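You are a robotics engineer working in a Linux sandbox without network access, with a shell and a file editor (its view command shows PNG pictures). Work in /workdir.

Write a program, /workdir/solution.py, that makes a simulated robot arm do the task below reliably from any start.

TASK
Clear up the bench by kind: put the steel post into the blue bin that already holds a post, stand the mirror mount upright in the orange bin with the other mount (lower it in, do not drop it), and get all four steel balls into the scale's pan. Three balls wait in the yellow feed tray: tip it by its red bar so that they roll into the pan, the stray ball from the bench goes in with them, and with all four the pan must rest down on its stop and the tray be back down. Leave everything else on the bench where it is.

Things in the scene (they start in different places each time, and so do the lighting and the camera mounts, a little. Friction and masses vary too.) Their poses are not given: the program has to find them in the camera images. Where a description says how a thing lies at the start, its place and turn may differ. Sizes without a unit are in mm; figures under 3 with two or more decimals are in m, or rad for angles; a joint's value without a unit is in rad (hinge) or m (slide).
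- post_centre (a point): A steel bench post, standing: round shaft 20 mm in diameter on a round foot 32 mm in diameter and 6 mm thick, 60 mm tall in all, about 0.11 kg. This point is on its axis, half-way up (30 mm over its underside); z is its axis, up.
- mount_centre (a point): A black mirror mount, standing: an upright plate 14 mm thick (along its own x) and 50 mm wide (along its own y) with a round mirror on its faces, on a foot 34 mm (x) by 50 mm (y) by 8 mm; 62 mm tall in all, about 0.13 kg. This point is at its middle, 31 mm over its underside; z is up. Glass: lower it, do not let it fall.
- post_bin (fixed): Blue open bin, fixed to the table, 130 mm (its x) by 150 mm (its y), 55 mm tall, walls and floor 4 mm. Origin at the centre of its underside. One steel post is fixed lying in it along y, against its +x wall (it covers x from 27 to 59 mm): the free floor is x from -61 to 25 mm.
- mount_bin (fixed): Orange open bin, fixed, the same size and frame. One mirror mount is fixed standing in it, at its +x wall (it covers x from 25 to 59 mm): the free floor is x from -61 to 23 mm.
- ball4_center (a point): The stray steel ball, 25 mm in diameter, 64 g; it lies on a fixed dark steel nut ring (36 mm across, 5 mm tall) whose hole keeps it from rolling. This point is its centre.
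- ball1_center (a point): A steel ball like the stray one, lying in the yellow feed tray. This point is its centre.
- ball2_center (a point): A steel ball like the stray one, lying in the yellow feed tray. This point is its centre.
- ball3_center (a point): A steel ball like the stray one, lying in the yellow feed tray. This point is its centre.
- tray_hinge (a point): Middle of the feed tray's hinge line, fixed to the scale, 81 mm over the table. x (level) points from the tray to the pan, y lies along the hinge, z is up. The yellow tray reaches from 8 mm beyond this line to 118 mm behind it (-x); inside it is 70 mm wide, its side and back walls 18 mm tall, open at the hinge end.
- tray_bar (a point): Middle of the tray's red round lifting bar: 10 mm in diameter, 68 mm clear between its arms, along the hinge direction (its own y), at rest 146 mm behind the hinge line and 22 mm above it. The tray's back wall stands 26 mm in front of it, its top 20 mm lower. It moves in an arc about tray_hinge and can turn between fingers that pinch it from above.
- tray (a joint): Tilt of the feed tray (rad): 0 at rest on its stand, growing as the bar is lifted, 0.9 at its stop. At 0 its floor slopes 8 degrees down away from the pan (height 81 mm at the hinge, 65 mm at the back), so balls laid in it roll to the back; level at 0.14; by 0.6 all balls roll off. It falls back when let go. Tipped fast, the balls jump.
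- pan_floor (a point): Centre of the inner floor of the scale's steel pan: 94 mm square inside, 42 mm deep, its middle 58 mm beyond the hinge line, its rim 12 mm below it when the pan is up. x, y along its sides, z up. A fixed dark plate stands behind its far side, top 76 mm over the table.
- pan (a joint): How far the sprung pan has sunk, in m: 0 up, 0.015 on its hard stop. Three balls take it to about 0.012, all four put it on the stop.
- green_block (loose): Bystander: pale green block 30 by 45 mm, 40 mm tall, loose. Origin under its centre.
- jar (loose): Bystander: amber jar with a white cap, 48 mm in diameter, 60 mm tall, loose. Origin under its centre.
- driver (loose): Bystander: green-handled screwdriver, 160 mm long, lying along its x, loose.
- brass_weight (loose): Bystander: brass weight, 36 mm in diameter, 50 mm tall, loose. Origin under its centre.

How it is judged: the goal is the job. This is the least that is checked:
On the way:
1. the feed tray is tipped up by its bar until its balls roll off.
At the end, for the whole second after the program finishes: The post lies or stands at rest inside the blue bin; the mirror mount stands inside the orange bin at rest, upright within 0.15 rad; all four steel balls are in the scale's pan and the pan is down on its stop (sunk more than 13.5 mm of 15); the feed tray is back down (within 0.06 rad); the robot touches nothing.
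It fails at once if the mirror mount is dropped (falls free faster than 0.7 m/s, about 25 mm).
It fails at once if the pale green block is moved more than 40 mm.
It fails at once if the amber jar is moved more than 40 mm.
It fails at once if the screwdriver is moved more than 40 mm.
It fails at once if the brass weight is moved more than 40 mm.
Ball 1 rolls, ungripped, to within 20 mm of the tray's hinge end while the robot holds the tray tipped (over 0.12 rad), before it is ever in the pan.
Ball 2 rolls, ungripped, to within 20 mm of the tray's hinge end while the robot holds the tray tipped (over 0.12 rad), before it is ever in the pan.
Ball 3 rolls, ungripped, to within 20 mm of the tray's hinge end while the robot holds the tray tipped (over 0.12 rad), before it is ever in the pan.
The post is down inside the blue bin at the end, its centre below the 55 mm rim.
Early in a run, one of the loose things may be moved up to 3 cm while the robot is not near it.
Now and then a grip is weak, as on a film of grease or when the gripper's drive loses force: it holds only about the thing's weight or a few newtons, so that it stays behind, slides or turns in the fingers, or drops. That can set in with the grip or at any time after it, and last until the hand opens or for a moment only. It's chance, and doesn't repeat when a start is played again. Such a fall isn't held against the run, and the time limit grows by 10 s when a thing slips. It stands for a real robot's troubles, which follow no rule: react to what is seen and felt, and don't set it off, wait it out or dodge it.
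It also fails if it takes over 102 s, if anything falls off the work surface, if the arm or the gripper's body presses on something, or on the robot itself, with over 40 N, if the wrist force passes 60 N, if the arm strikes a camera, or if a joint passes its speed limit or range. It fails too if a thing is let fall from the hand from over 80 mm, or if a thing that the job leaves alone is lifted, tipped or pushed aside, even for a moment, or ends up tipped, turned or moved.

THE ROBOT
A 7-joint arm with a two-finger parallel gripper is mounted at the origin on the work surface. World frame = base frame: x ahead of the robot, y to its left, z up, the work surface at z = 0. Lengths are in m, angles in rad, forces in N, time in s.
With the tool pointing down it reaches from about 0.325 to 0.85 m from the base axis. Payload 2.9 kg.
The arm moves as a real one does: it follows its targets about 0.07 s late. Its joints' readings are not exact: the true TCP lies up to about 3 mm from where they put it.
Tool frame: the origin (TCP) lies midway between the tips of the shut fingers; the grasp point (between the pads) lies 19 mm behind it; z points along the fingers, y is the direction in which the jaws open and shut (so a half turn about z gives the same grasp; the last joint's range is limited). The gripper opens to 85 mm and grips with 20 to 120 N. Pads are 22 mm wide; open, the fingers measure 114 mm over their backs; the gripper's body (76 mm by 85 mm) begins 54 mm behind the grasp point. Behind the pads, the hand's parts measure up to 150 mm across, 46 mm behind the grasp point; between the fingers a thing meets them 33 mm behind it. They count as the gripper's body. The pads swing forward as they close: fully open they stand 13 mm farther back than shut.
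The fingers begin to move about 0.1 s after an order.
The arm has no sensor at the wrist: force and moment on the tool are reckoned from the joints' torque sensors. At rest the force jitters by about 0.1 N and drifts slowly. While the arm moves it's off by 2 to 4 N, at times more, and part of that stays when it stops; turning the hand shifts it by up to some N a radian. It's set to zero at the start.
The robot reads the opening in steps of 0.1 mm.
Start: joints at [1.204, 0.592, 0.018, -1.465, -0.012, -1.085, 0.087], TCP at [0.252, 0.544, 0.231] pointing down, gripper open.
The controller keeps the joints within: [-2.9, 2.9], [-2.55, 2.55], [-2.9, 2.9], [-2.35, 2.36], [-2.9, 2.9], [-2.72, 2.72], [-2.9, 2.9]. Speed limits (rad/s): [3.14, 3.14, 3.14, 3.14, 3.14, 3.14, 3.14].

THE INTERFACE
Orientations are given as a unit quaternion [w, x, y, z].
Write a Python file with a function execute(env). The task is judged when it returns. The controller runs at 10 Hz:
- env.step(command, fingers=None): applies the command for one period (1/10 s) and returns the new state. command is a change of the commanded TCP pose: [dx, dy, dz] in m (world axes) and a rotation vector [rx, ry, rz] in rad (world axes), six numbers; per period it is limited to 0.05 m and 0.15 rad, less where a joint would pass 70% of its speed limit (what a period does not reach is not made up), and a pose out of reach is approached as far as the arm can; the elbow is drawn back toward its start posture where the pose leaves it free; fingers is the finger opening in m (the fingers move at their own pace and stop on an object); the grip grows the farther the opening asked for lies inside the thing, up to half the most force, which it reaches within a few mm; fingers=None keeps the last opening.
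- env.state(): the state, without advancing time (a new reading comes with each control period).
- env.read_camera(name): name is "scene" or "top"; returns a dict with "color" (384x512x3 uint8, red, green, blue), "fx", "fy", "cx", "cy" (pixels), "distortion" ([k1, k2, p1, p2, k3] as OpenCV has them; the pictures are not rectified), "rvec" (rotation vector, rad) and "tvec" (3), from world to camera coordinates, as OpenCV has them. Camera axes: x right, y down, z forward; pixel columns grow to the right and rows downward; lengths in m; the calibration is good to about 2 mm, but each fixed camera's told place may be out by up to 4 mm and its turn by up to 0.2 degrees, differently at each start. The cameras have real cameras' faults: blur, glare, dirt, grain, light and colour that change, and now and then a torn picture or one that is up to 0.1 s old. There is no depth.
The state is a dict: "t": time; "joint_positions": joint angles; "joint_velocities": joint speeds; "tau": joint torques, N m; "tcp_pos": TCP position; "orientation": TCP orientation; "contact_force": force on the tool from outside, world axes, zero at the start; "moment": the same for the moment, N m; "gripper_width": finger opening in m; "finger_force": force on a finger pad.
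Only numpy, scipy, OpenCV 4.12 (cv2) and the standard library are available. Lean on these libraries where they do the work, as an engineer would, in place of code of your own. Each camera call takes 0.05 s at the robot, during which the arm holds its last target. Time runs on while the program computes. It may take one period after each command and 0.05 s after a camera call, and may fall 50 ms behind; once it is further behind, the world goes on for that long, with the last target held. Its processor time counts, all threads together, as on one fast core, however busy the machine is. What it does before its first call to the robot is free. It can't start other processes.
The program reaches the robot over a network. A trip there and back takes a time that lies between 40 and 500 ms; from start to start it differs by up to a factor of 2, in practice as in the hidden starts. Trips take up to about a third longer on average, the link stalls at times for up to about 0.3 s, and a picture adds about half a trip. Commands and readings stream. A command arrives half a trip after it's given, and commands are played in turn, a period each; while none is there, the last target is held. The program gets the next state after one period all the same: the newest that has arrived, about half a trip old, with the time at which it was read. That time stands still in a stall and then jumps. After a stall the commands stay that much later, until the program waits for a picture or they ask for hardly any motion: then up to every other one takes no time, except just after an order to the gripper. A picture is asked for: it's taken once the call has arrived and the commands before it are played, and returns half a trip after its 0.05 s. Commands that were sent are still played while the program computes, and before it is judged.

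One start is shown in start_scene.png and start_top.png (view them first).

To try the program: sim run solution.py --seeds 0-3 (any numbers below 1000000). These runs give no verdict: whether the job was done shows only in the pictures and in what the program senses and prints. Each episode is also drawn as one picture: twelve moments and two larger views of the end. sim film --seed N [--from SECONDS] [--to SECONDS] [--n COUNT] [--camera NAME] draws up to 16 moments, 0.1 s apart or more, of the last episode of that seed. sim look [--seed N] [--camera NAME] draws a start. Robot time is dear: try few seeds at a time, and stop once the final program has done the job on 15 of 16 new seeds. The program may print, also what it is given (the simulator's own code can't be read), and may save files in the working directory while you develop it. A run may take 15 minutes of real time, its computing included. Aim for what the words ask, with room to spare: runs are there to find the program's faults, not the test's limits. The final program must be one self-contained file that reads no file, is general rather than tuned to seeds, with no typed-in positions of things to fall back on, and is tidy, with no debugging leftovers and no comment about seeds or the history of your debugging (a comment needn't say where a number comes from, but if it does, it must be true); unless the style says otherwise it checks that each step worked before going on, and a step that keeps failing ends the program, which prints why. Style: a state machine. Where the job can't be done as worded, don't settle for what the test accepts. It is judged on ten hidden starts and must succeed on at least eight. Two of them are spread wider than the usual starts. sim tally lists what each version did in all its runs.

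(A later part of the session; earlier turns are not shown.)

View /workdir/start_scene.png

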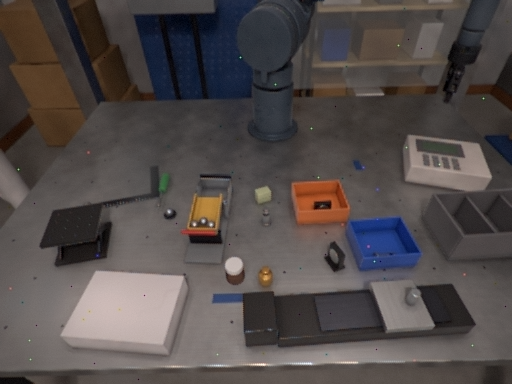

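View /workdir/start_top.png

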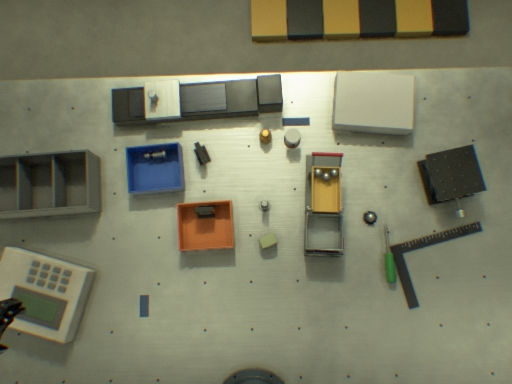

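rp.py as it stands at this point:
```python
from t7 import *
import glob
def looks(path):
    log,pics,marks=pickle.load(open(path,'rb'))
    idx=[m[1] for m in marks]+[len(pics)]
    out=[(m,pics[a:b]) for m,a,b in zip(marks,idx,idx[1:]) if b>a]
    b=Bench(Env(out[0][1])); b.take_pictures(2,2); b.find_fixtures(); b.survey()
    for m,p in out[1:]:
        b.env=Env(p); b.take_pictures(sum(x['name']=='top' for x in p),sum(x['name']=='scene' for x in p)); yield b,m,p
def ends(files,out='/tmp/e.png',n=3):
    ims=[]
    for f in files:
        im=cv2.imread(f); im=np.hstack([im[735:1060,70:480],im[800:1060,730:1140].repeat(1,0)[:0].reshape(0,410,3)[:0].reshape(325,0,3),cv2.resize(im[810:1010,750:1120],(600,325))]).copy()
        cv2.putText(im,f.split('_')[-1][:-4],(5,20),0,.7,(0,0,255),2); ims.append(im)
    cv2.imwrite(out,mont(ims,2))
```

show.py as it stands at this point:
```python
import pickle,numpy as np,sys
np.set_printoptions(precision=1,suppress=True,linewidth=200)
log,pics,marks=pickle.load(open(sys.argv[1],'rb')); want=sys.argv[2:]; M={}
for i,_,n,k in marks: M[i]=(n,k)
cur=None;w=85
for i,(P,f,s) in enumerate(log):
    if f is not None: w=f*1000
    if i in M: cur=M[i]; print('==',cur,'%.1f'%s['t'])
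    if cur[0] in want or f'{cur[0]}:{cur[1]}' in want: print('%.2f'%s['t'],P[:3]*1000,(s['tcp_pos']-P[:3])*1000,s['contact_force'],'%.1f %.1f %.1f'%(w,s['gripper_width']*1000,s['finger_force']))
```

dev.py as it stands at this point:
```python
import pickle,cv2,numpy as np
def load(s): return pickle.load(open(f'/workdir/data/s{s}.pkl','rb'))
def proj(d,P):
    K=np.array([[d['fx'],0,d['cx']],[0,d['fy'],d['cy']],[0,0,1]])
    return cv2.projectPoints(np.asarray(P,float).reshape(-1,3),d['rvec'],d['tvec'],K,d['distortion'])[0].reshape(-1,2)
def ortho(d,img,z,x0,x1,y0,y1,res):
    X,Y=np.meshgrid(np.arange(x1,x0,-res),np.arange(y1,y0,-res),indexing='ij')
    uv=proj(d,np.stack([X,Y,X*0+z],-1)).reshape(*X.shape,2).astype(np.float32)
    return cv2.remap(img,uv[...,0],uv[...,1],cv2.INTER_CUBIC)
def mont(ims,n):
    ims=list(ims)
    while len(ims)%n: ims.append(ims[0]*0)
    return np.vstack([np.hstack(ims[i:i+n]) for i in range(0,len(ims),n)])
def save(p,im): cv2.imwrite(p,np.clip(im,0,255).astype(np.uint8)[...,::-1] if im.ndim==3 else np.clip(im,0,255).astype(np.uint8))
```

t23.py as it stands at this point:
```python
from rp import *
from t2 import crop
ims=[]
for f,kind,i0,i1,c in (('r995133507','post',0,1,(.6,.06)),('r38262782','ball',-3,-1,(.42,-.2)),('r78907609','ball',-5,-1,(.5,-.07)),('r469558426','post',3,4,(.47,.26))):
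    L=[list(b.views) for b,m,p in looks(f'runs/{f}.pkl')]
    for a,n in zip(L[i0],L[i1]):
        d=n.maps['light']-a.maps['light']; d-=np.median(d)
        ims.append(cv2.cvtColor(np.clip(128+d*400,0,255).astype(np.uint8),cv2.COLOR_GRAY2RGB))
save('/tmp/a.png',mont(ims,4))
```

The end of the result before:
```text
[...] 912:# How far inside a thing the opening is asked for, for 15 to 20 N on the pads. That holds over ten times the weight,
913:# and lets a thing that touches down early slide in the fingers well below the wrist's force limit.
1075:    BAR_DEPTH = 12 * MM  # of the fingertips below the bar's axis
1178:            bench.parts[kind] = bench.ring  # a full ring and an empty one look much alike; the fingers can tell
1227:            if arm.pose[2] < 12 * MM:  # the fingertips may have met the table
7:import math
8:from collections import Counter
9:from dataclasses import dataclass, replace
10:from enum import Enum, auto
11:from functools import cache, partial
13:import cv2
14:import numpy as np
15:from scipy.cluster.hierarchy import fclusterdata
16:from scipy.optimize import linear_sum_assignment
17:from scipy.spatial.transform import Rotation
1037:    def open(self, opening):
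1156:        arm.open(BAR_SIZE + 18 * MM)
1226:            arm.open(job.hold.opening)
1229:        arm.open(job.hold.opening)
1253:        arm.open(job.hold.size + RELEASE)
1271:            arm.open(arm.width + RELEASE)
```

```bash
cd /workdir && cat > endv.py <<'E'
from rp import *
import os
fs=sorted(sorted(glob.glob('pics/film_*'),key=os.path.getmtime)[-int(sys.argv[1]):]); ends(fs)
E
sim run solution.py --seeds 2004-2009 | grep -v "picking up\|drawn"; python endv.py 6
```

View /tmp/e.png

```text
seed 2004: ran (66.97 s, 6.42 s of it while the program computed)
  peaks (forces smoothed over 0.04 s; joint_speed as a share of its limit): {'wrist_N': 21.66, 'joint_speed': 0.44}
  printed:
     17.3 s  tipped the tray
     33.8 s  the mount is put away
     49.5 s  the post is put away
     63.5 s  the ball is put away
     63.5 s  done
seed 2005: ran (67.16 s, 6.51 s of it while the program computed)
  peaks (forces smoothed over 0.04 s; joint_speed as a share of its limit): {'wrist_N': 19.69, 'joint_speed': 0.45}
  printed:
     17.9 s  tipped the tray
     35.6 s  the mount is put away
     50.4 s  the post is put away
     63.7 s  the ball is put away
     63.7 s  done
seed 2006: ran (64.63 s, 6.54 s of it while the program computed)
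  peaks (forces smoothed over 0.04 s; joint_speed as a share of its limit): {'wrist_N': 14.67, 'joint_speed': 0.3}
  printed:
     17.8 s  tipped the tray
     35.1 s  the mount is put away
     47.6 s  the post is put away
     61.5 s  the ball is put away
     61.5 s  done
seed 2007: ran (65.51 s, 6.67 s of it while the program computed)
  peaks (forces smoothed over 0.04 s; joint_speed as a share of its limit): {'wrist_N': 23.36, 'joint_speed': 0.3}
  printed:
     16.9 s  tipped the tray
     36.5 s  the mount is put away
     49.0 s  the post is put away
     62.3 s  the ball is put away
     62.3 s  done
seed 2008: ran (80.48 s, 6.52 s of it while the program computed)
  peaks (forces smoothed over 0.04 s; joint_speed as a share of its limit): {'wrist_N': 30.78, 'joint_speed': 0.3}
  printed:
     11.0 s  TIP_TRAY: the hand ran into something
     29.7 s  tipped the tray
     48.1 s  the mount is put away
     63.8 s  the post is put away
     77.0 s  the ball is put away
     77.0 s  done
seed 2009: ran (64.48 s, 6.34 s of it while the program computed)
  peaks (forces smoothed over 0.04 s; joint_speed as a share of its limit): {'wrist_N': 19.78, 'joint_speed': 0.32}
  printed:
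     17.4 s  tipped the tray
     34.1 s  the mount is put away
     48.5 s  the post is put away
     61.3 s  the ball is put away
     61.3 s  done
6 run
```

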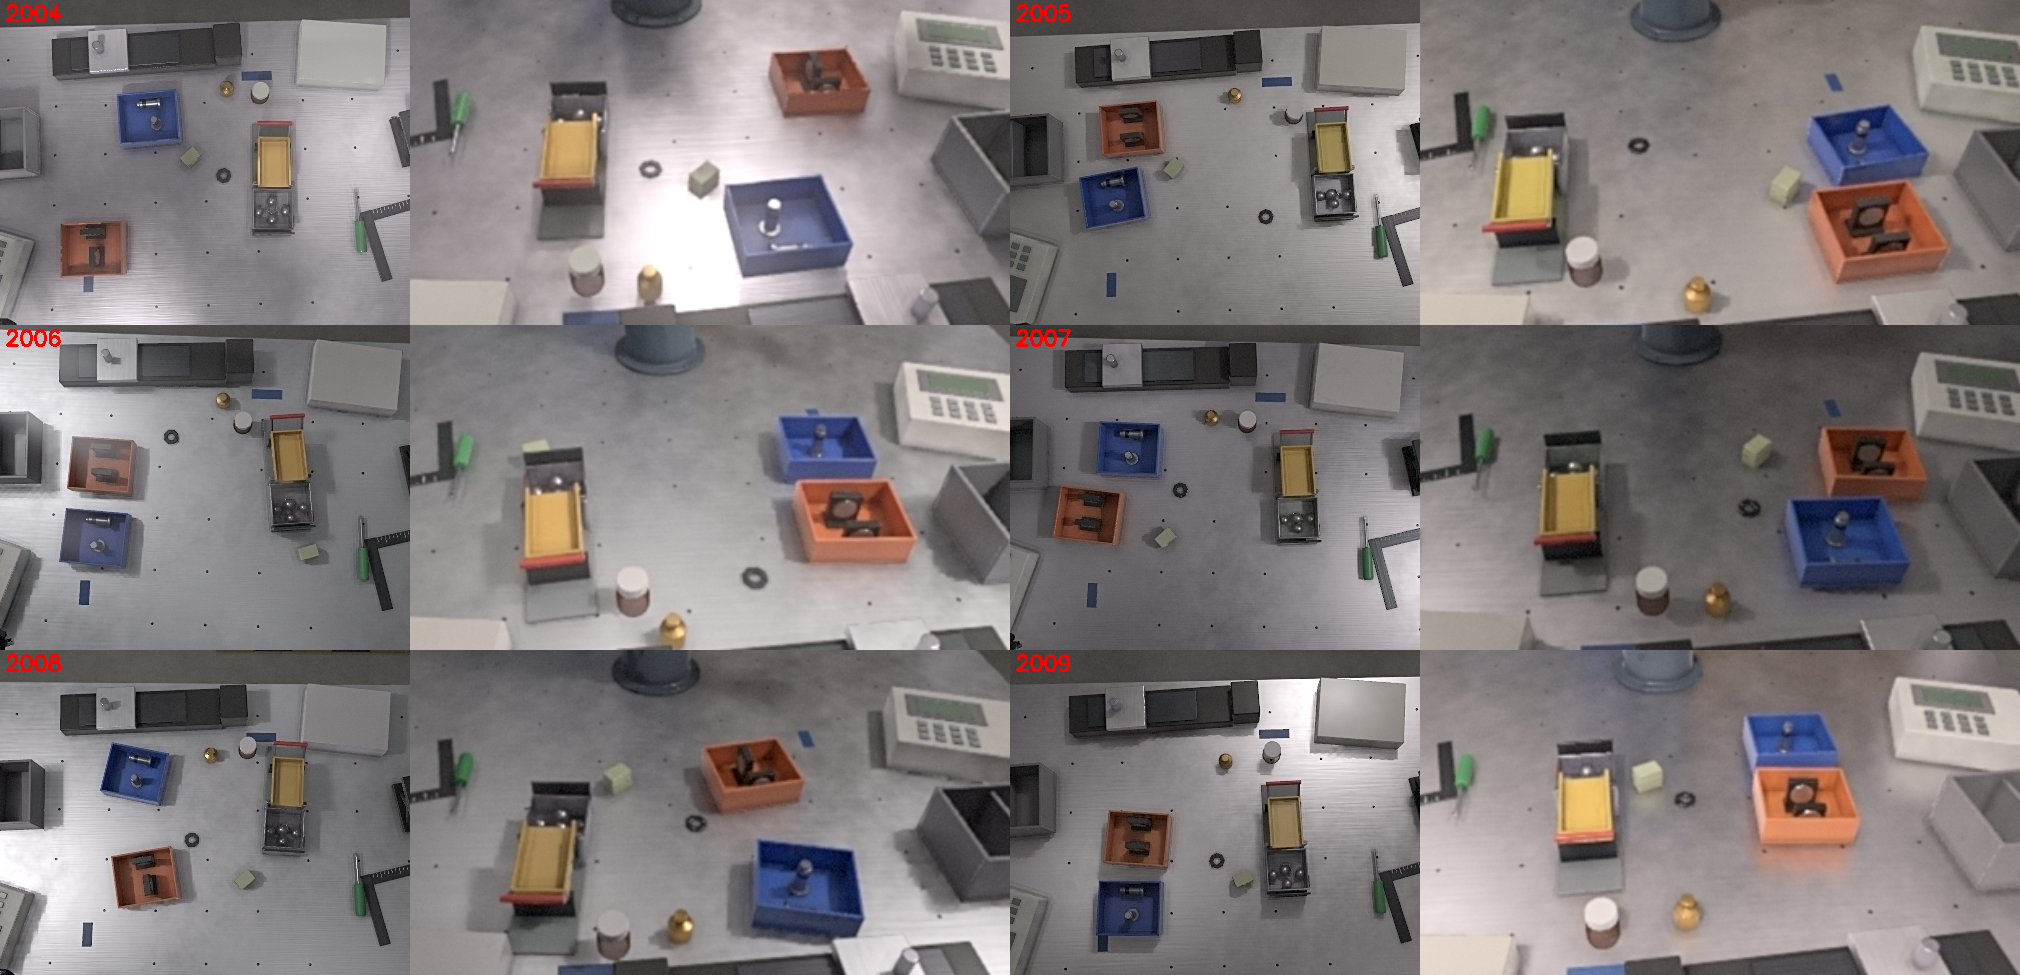

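```bash
cd /workdir && (cat devsol.py; echo "Job.inspect=lambda s: State.DONE") > exp4.py; sim run exp4.py --seeds 2008 | tee /tmp/o; python show.py $(grep -o "runs/r[0-9]*.pkl" /tmp/o) pinch_bar tip_tray | tail -95
```

```text
seed 2008: ran (19.01 s, 2.42 s of it while the program computed)
  peaks (forces smoothed over 0.04 s; joint_speed as a share of its limit): {'wrist_N': 25.35, 'joint_speed': 0.25}
  printed:
     17.4 s  tipped the tray
     17.4 s  done
    /workdir/runs/r671840778.pkl
seed 2008 drawn, picture: /workdir/pics/film_136_2008.png
1 run
8.12 [ 752.7 -205.6   91. ] [-0.2  0.2 -0.7] [-0.5  2.3  1.1] 21.0 24.0 0.0
8.19 [ 752.7 -205.6   91. ] [-0.2  0.1 -0.7] [ 0.6  3.  -0.1] 20.0 24.0 0.0
8.31 [ 752.7 -205.6   91. ] [-0.3 -0.  -0.8] [0.1 1.9 1.1] 19.0 23.2 0.0
8.43 [ 752.7 -205.6   91. ] [-0.4 -0.1 -0.8] [0.3 1.7 1.3] 18.0 22.0 0.0
8.53 [ 752.7 -205.6   91. ] [-0.4 -0.2 -0.7] [0.2 2.1 0.8] 17.0 21.1 0.0
8.59 [ 752.7 -205.6   91. ] [-0.5 -0.3 -0.7] [-0.1  2.   0.5] 16.0 20.5 0.0
8.70 [ 752.7 -205.6   91. ] [-0.5 -0.1 -0.7] [ 0.2  2.  -0.4] 15.0 19.4 0.0
8.82 [ 752.7 -205.6   91. ] [-0.6  0.5 -0.9] [-0.3  2.2  0.3] 14.0 18.1 0.0
8.93 [ 752.7 -205.6   91. ] [-0.6  0.5 -0.8] [-0.2  2.1  0.5] 13.0 17.1 0.0
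9.01 [ 752.7 -205.6   91. ] [-0.6  0.6 -0.8] [-0.3  2.7  0.5] 12.0 16.1 0.0
9.12 [ 752.7 -205.6   91. ] [-0.6  0.7 -0.8] [-0.2  3.   0.7] 11.0 15.1 0.0
9.22 [ 752.7 -205.6   91. ] [-0.7  0.7 -0.9] [-0.3  3.   1.1] 10.0 14.0 0.0
9.32 [ 752.7 -205.6   91. ] [-0.7  0.7 -0.8] [0.1 2.6 0.8] 9.1 13.1 0.0
9.43 [ 752.7 -205.6   91. ] [-0.7  0.7 -0.8] [0.1 3.1 1. ] 9.1 12.1 0.0
9.53 [ 752.7 -205.6   91. ] [-0.6  0.8 -0.8] [1.  3.1 1.3] 9.1 11.0 0.3
9.61 [ 752.7 -205.6   91. ] [-0.3  0.7 -0.8] [ 2.9  2.3 -0.9] 9.1 10.2 1.2
9.70 [ 752.7 -205.6   91. ] [-0.2  0.7 -0.8] [ 4.   1.8 -1.2] 9.1 9.5 9.6
== ('tip_tray', None) 9.8
9.81 [ 752.6 -205.6   91.3] [-0.2  0.7 -1. ] [ 4.1  2.1 -1.3] 9.1 9.4 12.5
9.92 [ 752.5 -205.5   92.3] [-0.   0.7 -2. ] [ 4.2  2.2 -0.9] 9.1 9.4 12.5
9.99 [ 752.1 -205.5   94.4] [ 0.3  0.7 -4.1] [ 4.2  2.2 -0.7] 9.1 9.4 12.5
10.11 [ 751.6 -205.5   97.3] [ 0.9  0.6 -6.8] [ 0.3  2.9 -0.9] 9.1 9.4 12.5
10.20 [ 751.  -205.4  100.4] [ 1.5  0.6 -9.9] [ 0.   3.1 -1.2] 9.1 9.4 12.5
10.32 [ 750.2 -205.4  103.6] [  2.2   0.5 -13. ] [ 0.1  2.7 -1.6] 9.1 9.4 12.4
10.43 [ 749.5 -205.3  106.7] [  3.    0.5 -15.6] [ 0.6  2.  -2.2] 9.1 9.4 12.5
10.47 [ 748.6 -205.3  109.7] [  3.7   0.4 -17.8] [-1.3  1.5 -2.6] 9.1 9.4 12.5
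10.63 [ 748.3 -205.3  110.9] [  3.    0.5 -12.3] [-10.4   3.8  -5.3] 9.1 9.4 12.8
10.72 [ 747.9 -205.2  112.1] [  2.7   0.5 -10.5] [-13.4   3.3  -8.5] 9.1 9.4 12.9
10.83 [ 747.6 -205.2  113.3] [ 2.1  0.5 -7.9] [-16.9   5.9  -8.2] 9.1 9.4 13.2
10.92 [ 747.2 -205.2  114.4] [ 1.8  0.5 -6.4] [-18.8   6.5  -8.8] 9.1 9.4 13.5
11.00 [ 746.8 -205.2  115.6] [ 1.5  0.5 -5.3] [-20.8   7.1 -10.6] 9.1 9.4 14.0
11.12 [ 746.4 -205.1  116.8] [ 1.6  0.5 -5.5] [-17.6   5.7  -9.8] 9.1 9.4 13.5
11.22 [ 746.  -205.1  117.9] [ 1.7  0.5 -5.8] [-18.5   5.1  -9.8] 9.1 9.4 13.6
11.33 [ 745.6 -205.1  119.1] [ 1.7  0.5 -5.8] [-17.8   5.9  -9.9] 9.1 9.4 13.4
11.38 [ 745.2 -205.   120.3] [ 1.9  0.4 -6.3] [-19.2   5.3  -9.6] 9.1 9.4 13.4
11.53 [ 744.7 -205.   121.4] [ 1.7  0.5 -5.7] [-17.7   5.   -7.6] 9.1 9.4 13.5
11.62 [ 744.3 -205.   122.6] [ 1.8  0.4 -5.8] [-17.8   5.5  -8.8] 9.1 9.4 13.4
11.66 [ 743.9 -204.9  123.7] [ 2.1  0.4 -6.5] [-18.3   5.3  -9.2] 9.1 9.4 13.5
11.79 [ 743.4 -204.9  124.8] [ 2.   0.4 -6.1] [-18.1   4.5  -9.7] 9.1 9.4 13.5
11.88 [ 742.9 -204.9  126. ] [ 2.1  0.4 -6.3] [-19.6   4.4  -9.6] 9.1 9.4 13.4
11.88 [ 742.4 -204.8  127.1] [ 2.6  0.4 -7.4] [-19.6   4.4  -9.6] 9.1 9.4 13.4
12.12 [ 742.  -204.8  128.2] [ 1.9  0.4 -5.7] [-19.6   5.   -9.9] 9.1 9.4 13.5
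12.20 [ 741.5 -204.8  129.4] [ 2.1  0.4 -6. ] [-20.    5.8  -9.9] 9.1 9.4 13.5
12.32 [ 741.  -204.7  130.5] [ 2.   0.4 -5.9] [-18.6   5.2 -10.1] 9.1 9.4 13.5
12.42 [ 740.4 -204.7  131.6] [ 2.2  0.4 -6.1] [-18.7   5.4  -9.9] 9.1 9.4 13.6
12.51 [ 739.9 -204.7  132.7] [ 2.2  0.4 -6.1] [-19.2   5.4 -10.8] 9.1 9.4 13.5
12.62 [ 739.4 -204.6  133.8] [ 2.1  0.4 -5.9] [-20.9   6.2  -9.6] 9.1 9.4 13.6
12.68 [ 738.8 -204.6  134.9] [ 2.3  0.4 -6.3] [-20.1   6.   -9.6] 9.1 9.4 13.5
12.80 [ 738.3 -204.6  136. ] [ 2.5  0.2 -5.9] [-17.5   4.9 -10.6] 9.1 9.4 13.4
12.93 [ 737.7 -204.5  137.1] [ 2.4  0.2 -5.5] [-16.7   4.7 -10.5] 9.1 9.4 13.3
13.00 [ 735.9 -204.4  140.5] [ 3.8  0.1 -8.1] [-18.6   3.8 -10.7] 9.1 9.4 13.3
13.00 [ 734.  -204.3  143.8] [  5.7  -0.1 -11.5] [-18.6   3.8 -10.7] 9.1 9.4 13.3
13.22 [ 732.1 -204.1  147.1] [  6.5  -0.1 -12.4] [-18.6   2.7 -10.4] 9.1 9.4 13.2
13.32 [ 730.  -204.   150.3] [  8.   -0.2 -14.5] [-18.3   3.  -11.5] 9.1 9.4 13.3
13.43 [ 727.9 -203.8  153.4] [  9.3  -0.3 -16.1] [-14.2   4.1 -10. ] 9.1 9.4 13.0
13.52 [ 725.7 -203.7  156.5] [  9.8  -0.4 -16. ] [-17.9   3.1 -13. ] 9.1 9.4 13.3
13.62 [ 723.4 -203.5  159.6] [  9.6  -0.4 -15.1] [-18.4   2.1 -11.6] 9.1 9.4 13.2
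13.69 [ 721.  -203.4  162.6] [ 10.6  -0.5 -15.8] [-16.7   2.6 -13.6] 9.1 9.4 13.2
13.82 [ 718.5 -203.2  165.5] [ 10.4  -0.5 -14.9] [-17.5   2.  -14.8] 9.1 9.4 13.2
13.93 [ 716.  -203.   168.3] [ 10.6  -0.5 -14.5] [-16.8   3.1 -16.5] 9.1 9.4 13.1
14.03 [ 713.6 -202.8  170.9] [ 10.7  -0.5 -13.9] [-17.2   1.1 -15.3] 9.1 9.4 13.0
14.13 [ 711.9 -202.7  172.7] [  9.9  -0.5 -12.3] [-14.8   1.6 -14.9] 9.1 9.4 12.9
14.20 [ 711.  -202.7  173.6] [  9.2  -0.5 -11.2] [-16.1   0.4 -15. ] 9.1 9.4 12.8
14.32 [ 710.8 -202.6  173.8] [ 6.3 -0.3 -7.5] [-15.9  -0.6 -16.8] 9.1 9.4 12.6
14.41 [ 710.8 -202.6  173.8] [ 4.1 -0.2 -5. ] [-14.9   2.2 -16.8] 9.1 9.4 12.5
14.53 [ 710.8 -202.6  173.8] [ 1.3 -0.  -2. ] [-14.6   1.4 -15.5] 9.1 9.4 12.4
14.62 [ 710.8 -202.6  173.8] [-0.2  0.  -0.4] [-13.6   1.3 -16.1] 9.1 9.4 12.4
14.72 [ 710.8 -202.6  173.8] [-0.8  0.1  0.3] [-13.5   2.6 -16. ] 9.1 9.4 12.3
14.82 [ 711.  -202.7  173.6] [-1.   0.1  0.5] [-12.8   2.3 -15.2] 9.1 9.4 12.3
14.86 [ 712.  -202.7  172.6] [-2.1  0.1  1.5] [-12.8   2.1 -15.5] 9.1 9.4 12.3
15.03 [ 714.1 -202.9  170.4] [-4.2  0.3  3.7] [-12.8   1.9 -15.5] 9.1 9.4 12.3
15.12 [ 717.3 -203.1  166.9] [-7.4  0.5  7.3] [-12.7   1.9 -15.4] 9.1 9.4 12.3
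15.21 [ 721.1 -203.4  162.4] [-11.2   0.8  11.7] [-12.7   2.  -15.4] 9.1 9.4 12.3
15.32 [ 724.9 -203.6  157.5] [-15.    1.   16.6] [-12.8   1.9 -15.3] 9.1 9.4 12.3
15.41 [ 728.5 -203.9  152.5] [-18.3   1.3  21.5] [-18.9   3.3 -20.1] 9.1 9.4 12.6
15.51 [ 731.9 -204.1  147.3] [-18.3   1.2  23.8] [-18.7   5.9 -14.4] 9.1 9.4 12.6
15.59 [ 735.1 -204.3  142. ] [-17.7   1.2  25.2] [-17.4   5.1 -14.3] 9.1 9.4 12.7
15.72 [ 738.  -204.5  136.6] [-14.9   1.1  23.9] [-15.3   5.1 -10.1] 9.1 9.4 12.6
15.81 [ 740.7 -204.7  131. ] [-14.4   1.1  25.4] [-15.6   7.7  -9.9] 9.1 9.4 12.6
15.90 [ 743.2 -204.9  125.4] [-13.7   1.1  26.5] [-16.6   5.5  -8.8] 9.1 9.4 12.6
15.97 [ 745.4 -205.1  119.6] [-13.8   1.1  29. ] [-12.2   4.4  -9.9] 9.1 9.4 12.6
16.12 [ 747.4 -205.2  113.8] [-11.1   0.9  27. ] [-13.2   6.1  -3.8] 9.1 9.4 12.5
16.19 [ 749.1 -205.3  107.8] [-11.1   1.   29.6] [-10.5   9.1  -3.1] 9.1 9.4 12.5
16.30 [ 750.6 -205.4  102.2] [-9.9  0.9 30. ] [-6.8  5.5 -0.9] 9.1 9.4 12.4
16.42 [ 751.6 -205.5   97.5] [-8.3  0.9 28.7] [-5.7  6.8 -0.6] 9.1 9.4 12.4
16.52 [ 752.1 -205.5   94.5] [-6.4  0.8 25.4] [-4.9  7.  -0.7] 9.1 9.4 12.4
16.58 [ 752.4 -205.5   93.1] [-5.4  0.7 23.4] [-4.9  7.8  0.5] 9.1 9.4 12.3
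16.68 [ 752.4 -205.5   92.8] [-3.7  0.6 18.1] [-3.4  8.6  0.4] 9.1 9.4 12.3
16.81 [ 752.4 -205.5   92.8] [-2.3  0.5 12.6] [-0.7  6.7 -0.4] 9.1 9.4 12.3
16.93 [ 752.4 -205.5   92.8] [-1.6  0.5  9.8] [-3.5  5.4  0.2] 9.1 9.4 12.3
17.03 [ 752.4 -205.5   92.8] [-1.4  0.5  9.1] [-4.4  6.2  0.3] 28.0 9.4 12.3
17.12 [ 752.4 -205.5   92.8] [-1.5  0.5  9.2] [-5.1  5.9  0. ] 28.0 9.4 12.3
17.23 [ 752.4 -205.5   92.8] [-1.4  0.5  9.1] [-5.1  5.9 -0.2] 28.0 9.4 12.3
17.30 [ 752.4 -205.5   92.8] [-1.5  0.5  9.1] [-5.2  6.1 -0.1] 28.0 9.4 12.3
17.42 [ 752.4 -205.5   92.8] [-0.1 -2.7 10.3] [-1.3  2.2  0.9] 28.0 23.9 0.0
```

```bash
cd /workdir && sim run solution.py --seeds 2010-2015 | grep -v "picking up\|drawn"; python endv.py 6; sim tally | tail -8
```

View /tmp/e.png

```text
seed 2010: ran (61.72 s, 6.49 s of it while the program computed)
  peaks (forces smoothed over 0.04 s; joint_speed as a share of its limit): {'wrist_N': 16.92, 'joint_speed': 0.31}
  printed:
     16.9 s  tipped the tray
     34.4 s  the mount is put away
     46.7 s  the post is put away
     58.6 s  the ball is put away (felt, but not seen)
     58.6 s  done
seed 2011: ran (64.55 s, 6.47 s of it while the program computed)
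  peaks (forces smoothed over 0.04 s; joint_speed as a share of its limit): {'wrist_N': 21.74, 'joint_speed': 0.28}
  printed:
     16.9 s  tipped the tray
     34.6 s  the mount is put away
     48.1 s  the post is put away
     61.4 s  the ball is put away
     61.4 s  done
seed 2012: ran (62.88 s, 6.4 s of it while the program computed)
  peaks (forces smoothed over 0.04 s; joint_speed as a share of its limit): {'wrist_N': 14.92, 'joint_speed': 0.4}
  printed:
     17.1 s  tipped the tray
     33.1 s  the mount is put away
     45.0 s  the post is put away
     59.7 s  the ball is put away
     59.7 s  done
seed 2013: ran (64.72 s, 6.33 s of it while the program computed)
  peaks (forces smoothed over 0.04 s; joint_speed as a share of its limit): {'wrist_N': 21.37, 'joint_speed': 0.42}
  printed:
     17.1 s  tipped the tray
     33.3 s  the mount is put away
     46.0 s  the post is put away
     61.3 s  the ball is put away
     61.3 s  done
seed 2014: ran (64.7 s, 6.29 s of it while the program computed)
  peaks (forces smoothed over 0.04 s; joint_speed as a share of its limit): {'wrist_N': 22.91, 'joint_speed': 0.39}
  printed:
     16.8 s  tipped the tray
     33.0 s  the mount is put away
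     48.1 s  the post is put away
     61.6 s  the ball is put away
     61.6 s  done
seed 2015: ran (64.06 s, 6.4 s of it while the program computed)
  peaks (forces smoothed over 0.04 s; joint_speed as a share of its limit): {'wrist_N': 22.15, 'joint_speed': 0.43}
  printed:
     16.6 s  tipped the tray
     34.8 s  the mount is put away
     47.4 s  the post is put away
     61.0 s  the ball is put away
     61.0 s  done
6 run
version 9, injsol.py: 3 runs, on seeds 10-12; peak wrist force 19 N, highest fall 72 mm, largest shift of a thing to be left alone 0 mm
version 10, injsol.py: 3 runs, on seeds 13-15; peak wrist force 63 N, highest fall 66 mm, largest shift of a thing to be left alone 0 mm
version 11, solution.py: 4 runs, on seeds 1000-1003; peak wrist force 21 N, highest fall 70 mm, largest shift of a thing to be left alone 0 mm
version 12, solution.py: 2 runs, on seeds 105,130; peak wrist force 23 N, highest fall 63 mm, largest shift of a thing to be left alone 0 mm
version 13, cap2.py: 1 runs, on seeds 130; peak wrist force 0 N, highest fall 0 mm, largest shift of a thing to be left alone 0 mm
version 14, devsol.py: 1 runs, on seeds 130; peak wrist force 20 N, highest fall 64 mm, largest shift of a thing to be left alone 0 mm
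version 15, solution.py as it stands: 17 runs, on seeds 130,2000-2015; peak wrist force 31 N, highest fall 76 mm, largest shift of a thing to be left alone 0 mm
version 16, exp4.py: 1 runs, on seeds 2008; peak wrist force 25 N, highest fall 62 mm, largest shift of a thing to be left alone 0 mm
```

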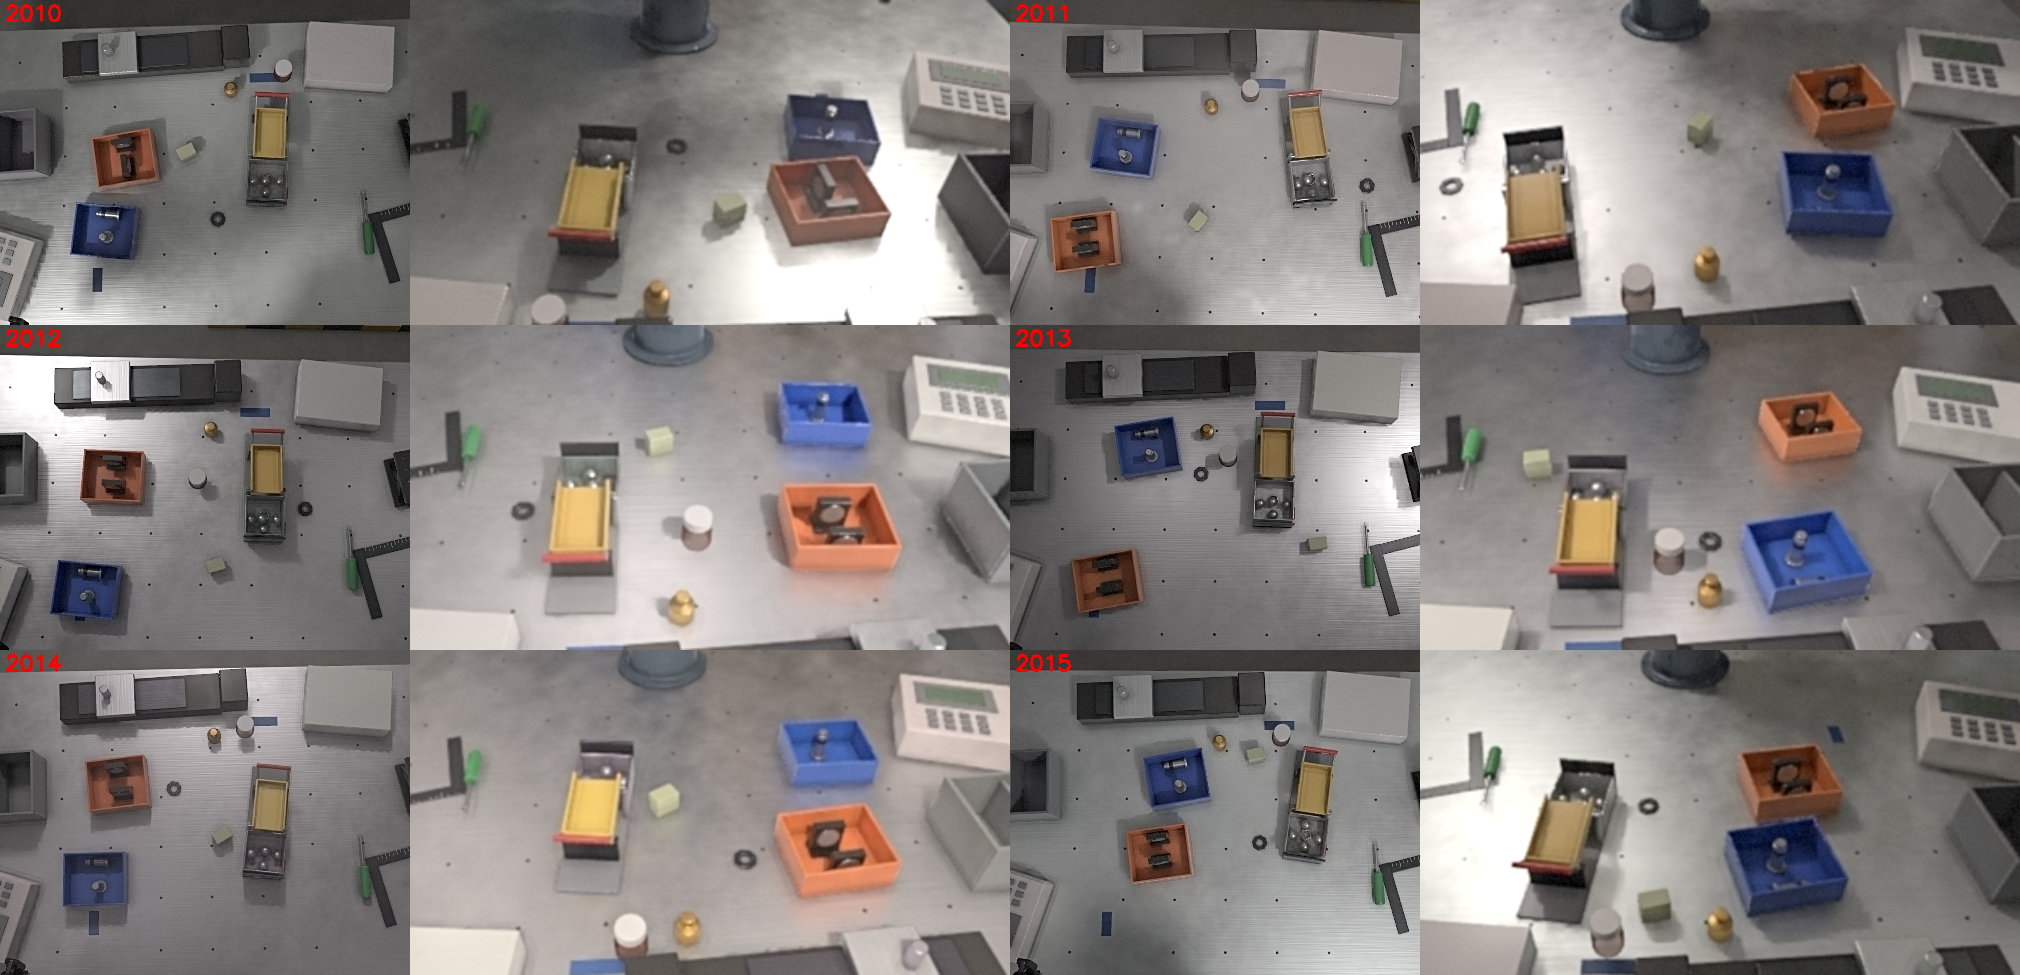

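```bash
cd /workdir && python - <<'E'
import cv2,glob,numpy as np
from dev import mont
ims=[]
for s in range(2000,2016):
    f=[f for f in glob.glob(f'pics/film_*_{s}.png') if 'film_136_' not in f][0]
    im=cv2.imread(f)[735:1060,70:480]; b,g,r=im.astype(int).transpose(2,0,1)
    m=((np.minimum(r,g)-b>35)&(r-g<50)&(r>=g)).astype(np.uint8); m[:,:200]=0
    n,l,st,c=cv2.connectedComponentsWithStats(m); i=1+st[1:,4].argmax(); x,y=c[i][0],st[i,1]+st[i,3]+22
    t=cv2.resize(cv2.getRectSubPix(im,(64,64),(float(x),float(y))),None,fx=6,fy=6,interpolation=cv2.INTER_CUBIC); t=np.clip(t*(125/t.mean()),0,255).astype(np.uint8)
    cv2.putText(t,str(s),(5,22),0,.8,(0,0,255),2); ims.append(t)
cv2.imwrite('/tmp/a.png',mont(ims,4))
E
cat p1.py p2.py p3.py | cmp - solution.py && wc -l solution.py; grep -n -i "seed\|debug\|pickle" solution.py
```

View /tmp/a.png

```text
1279 solution.py
```

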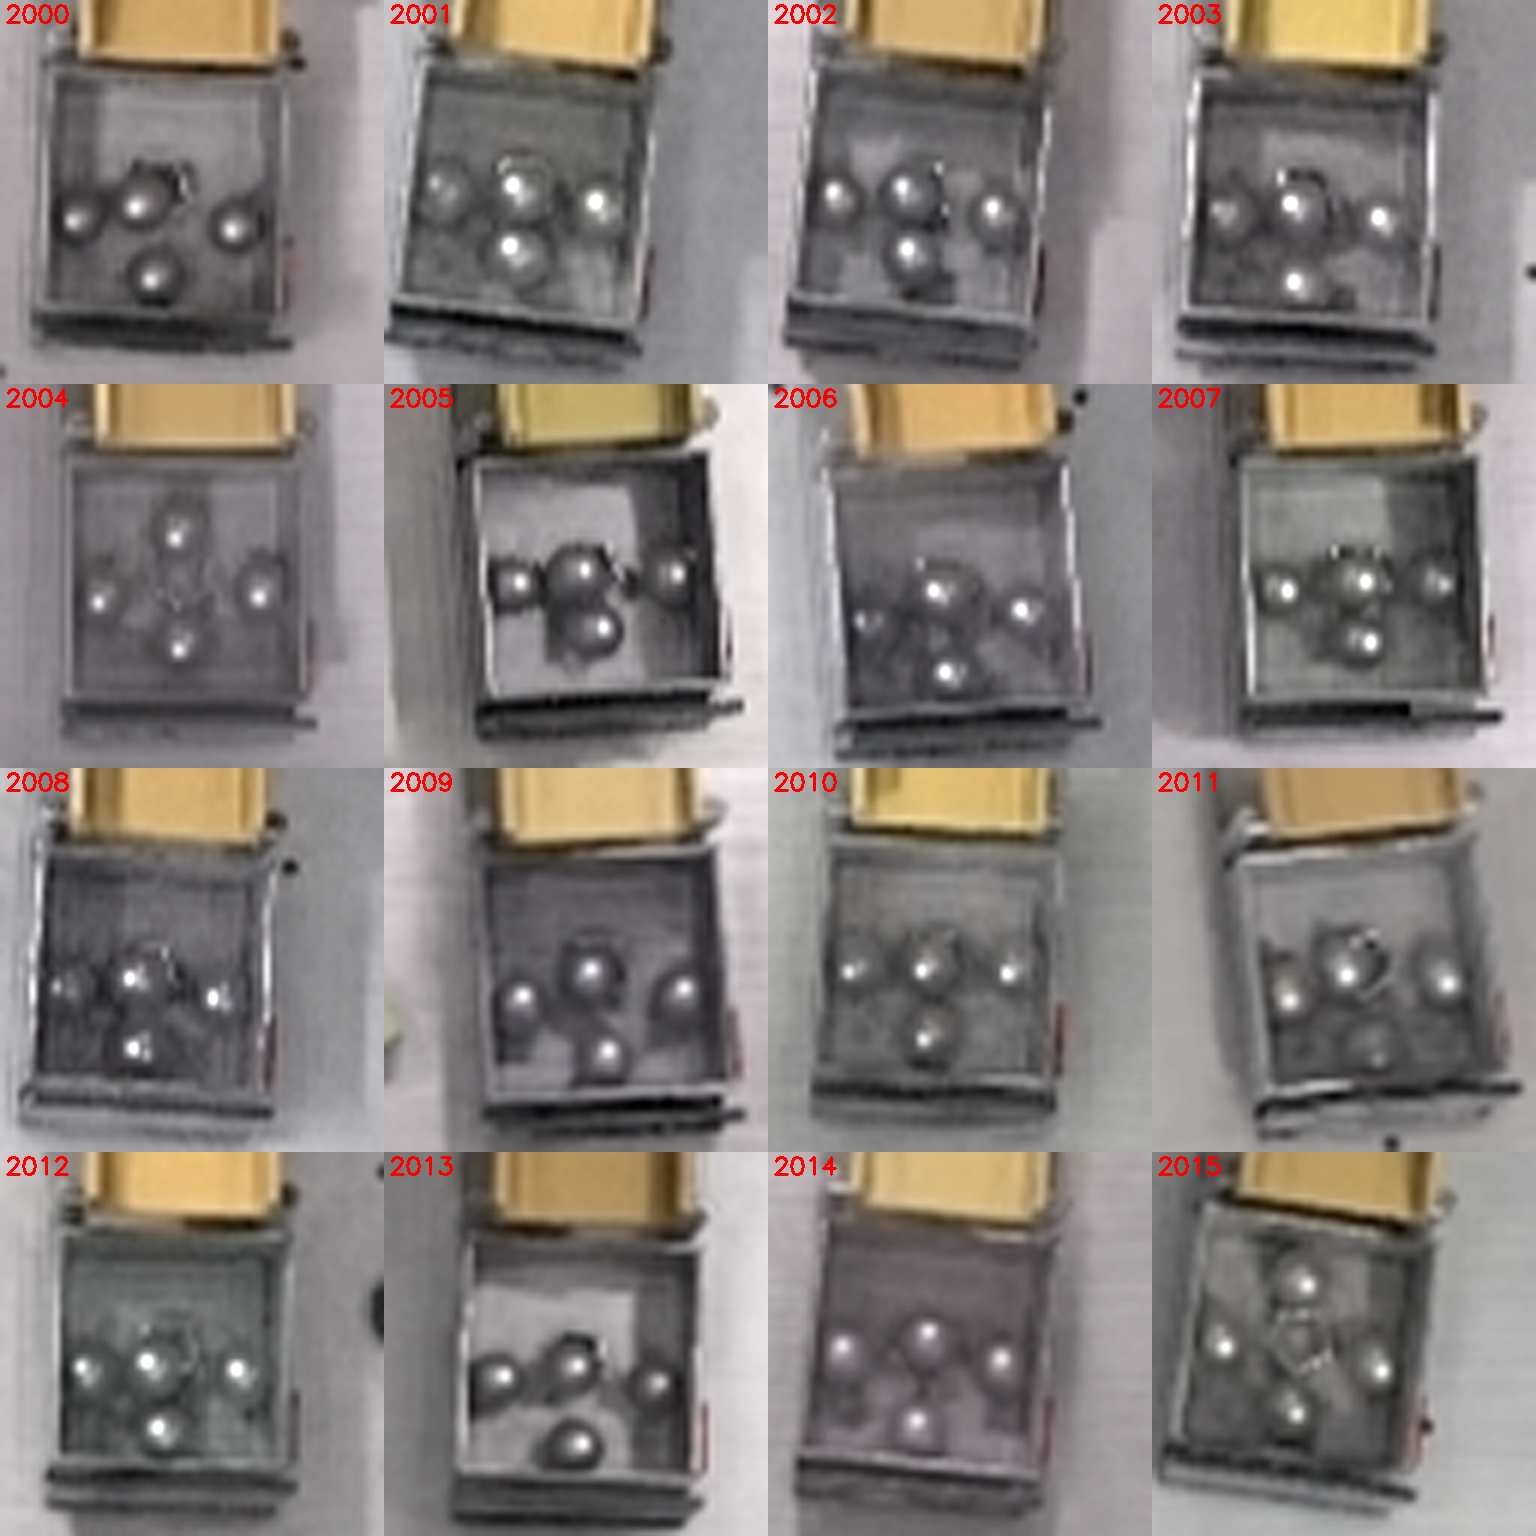

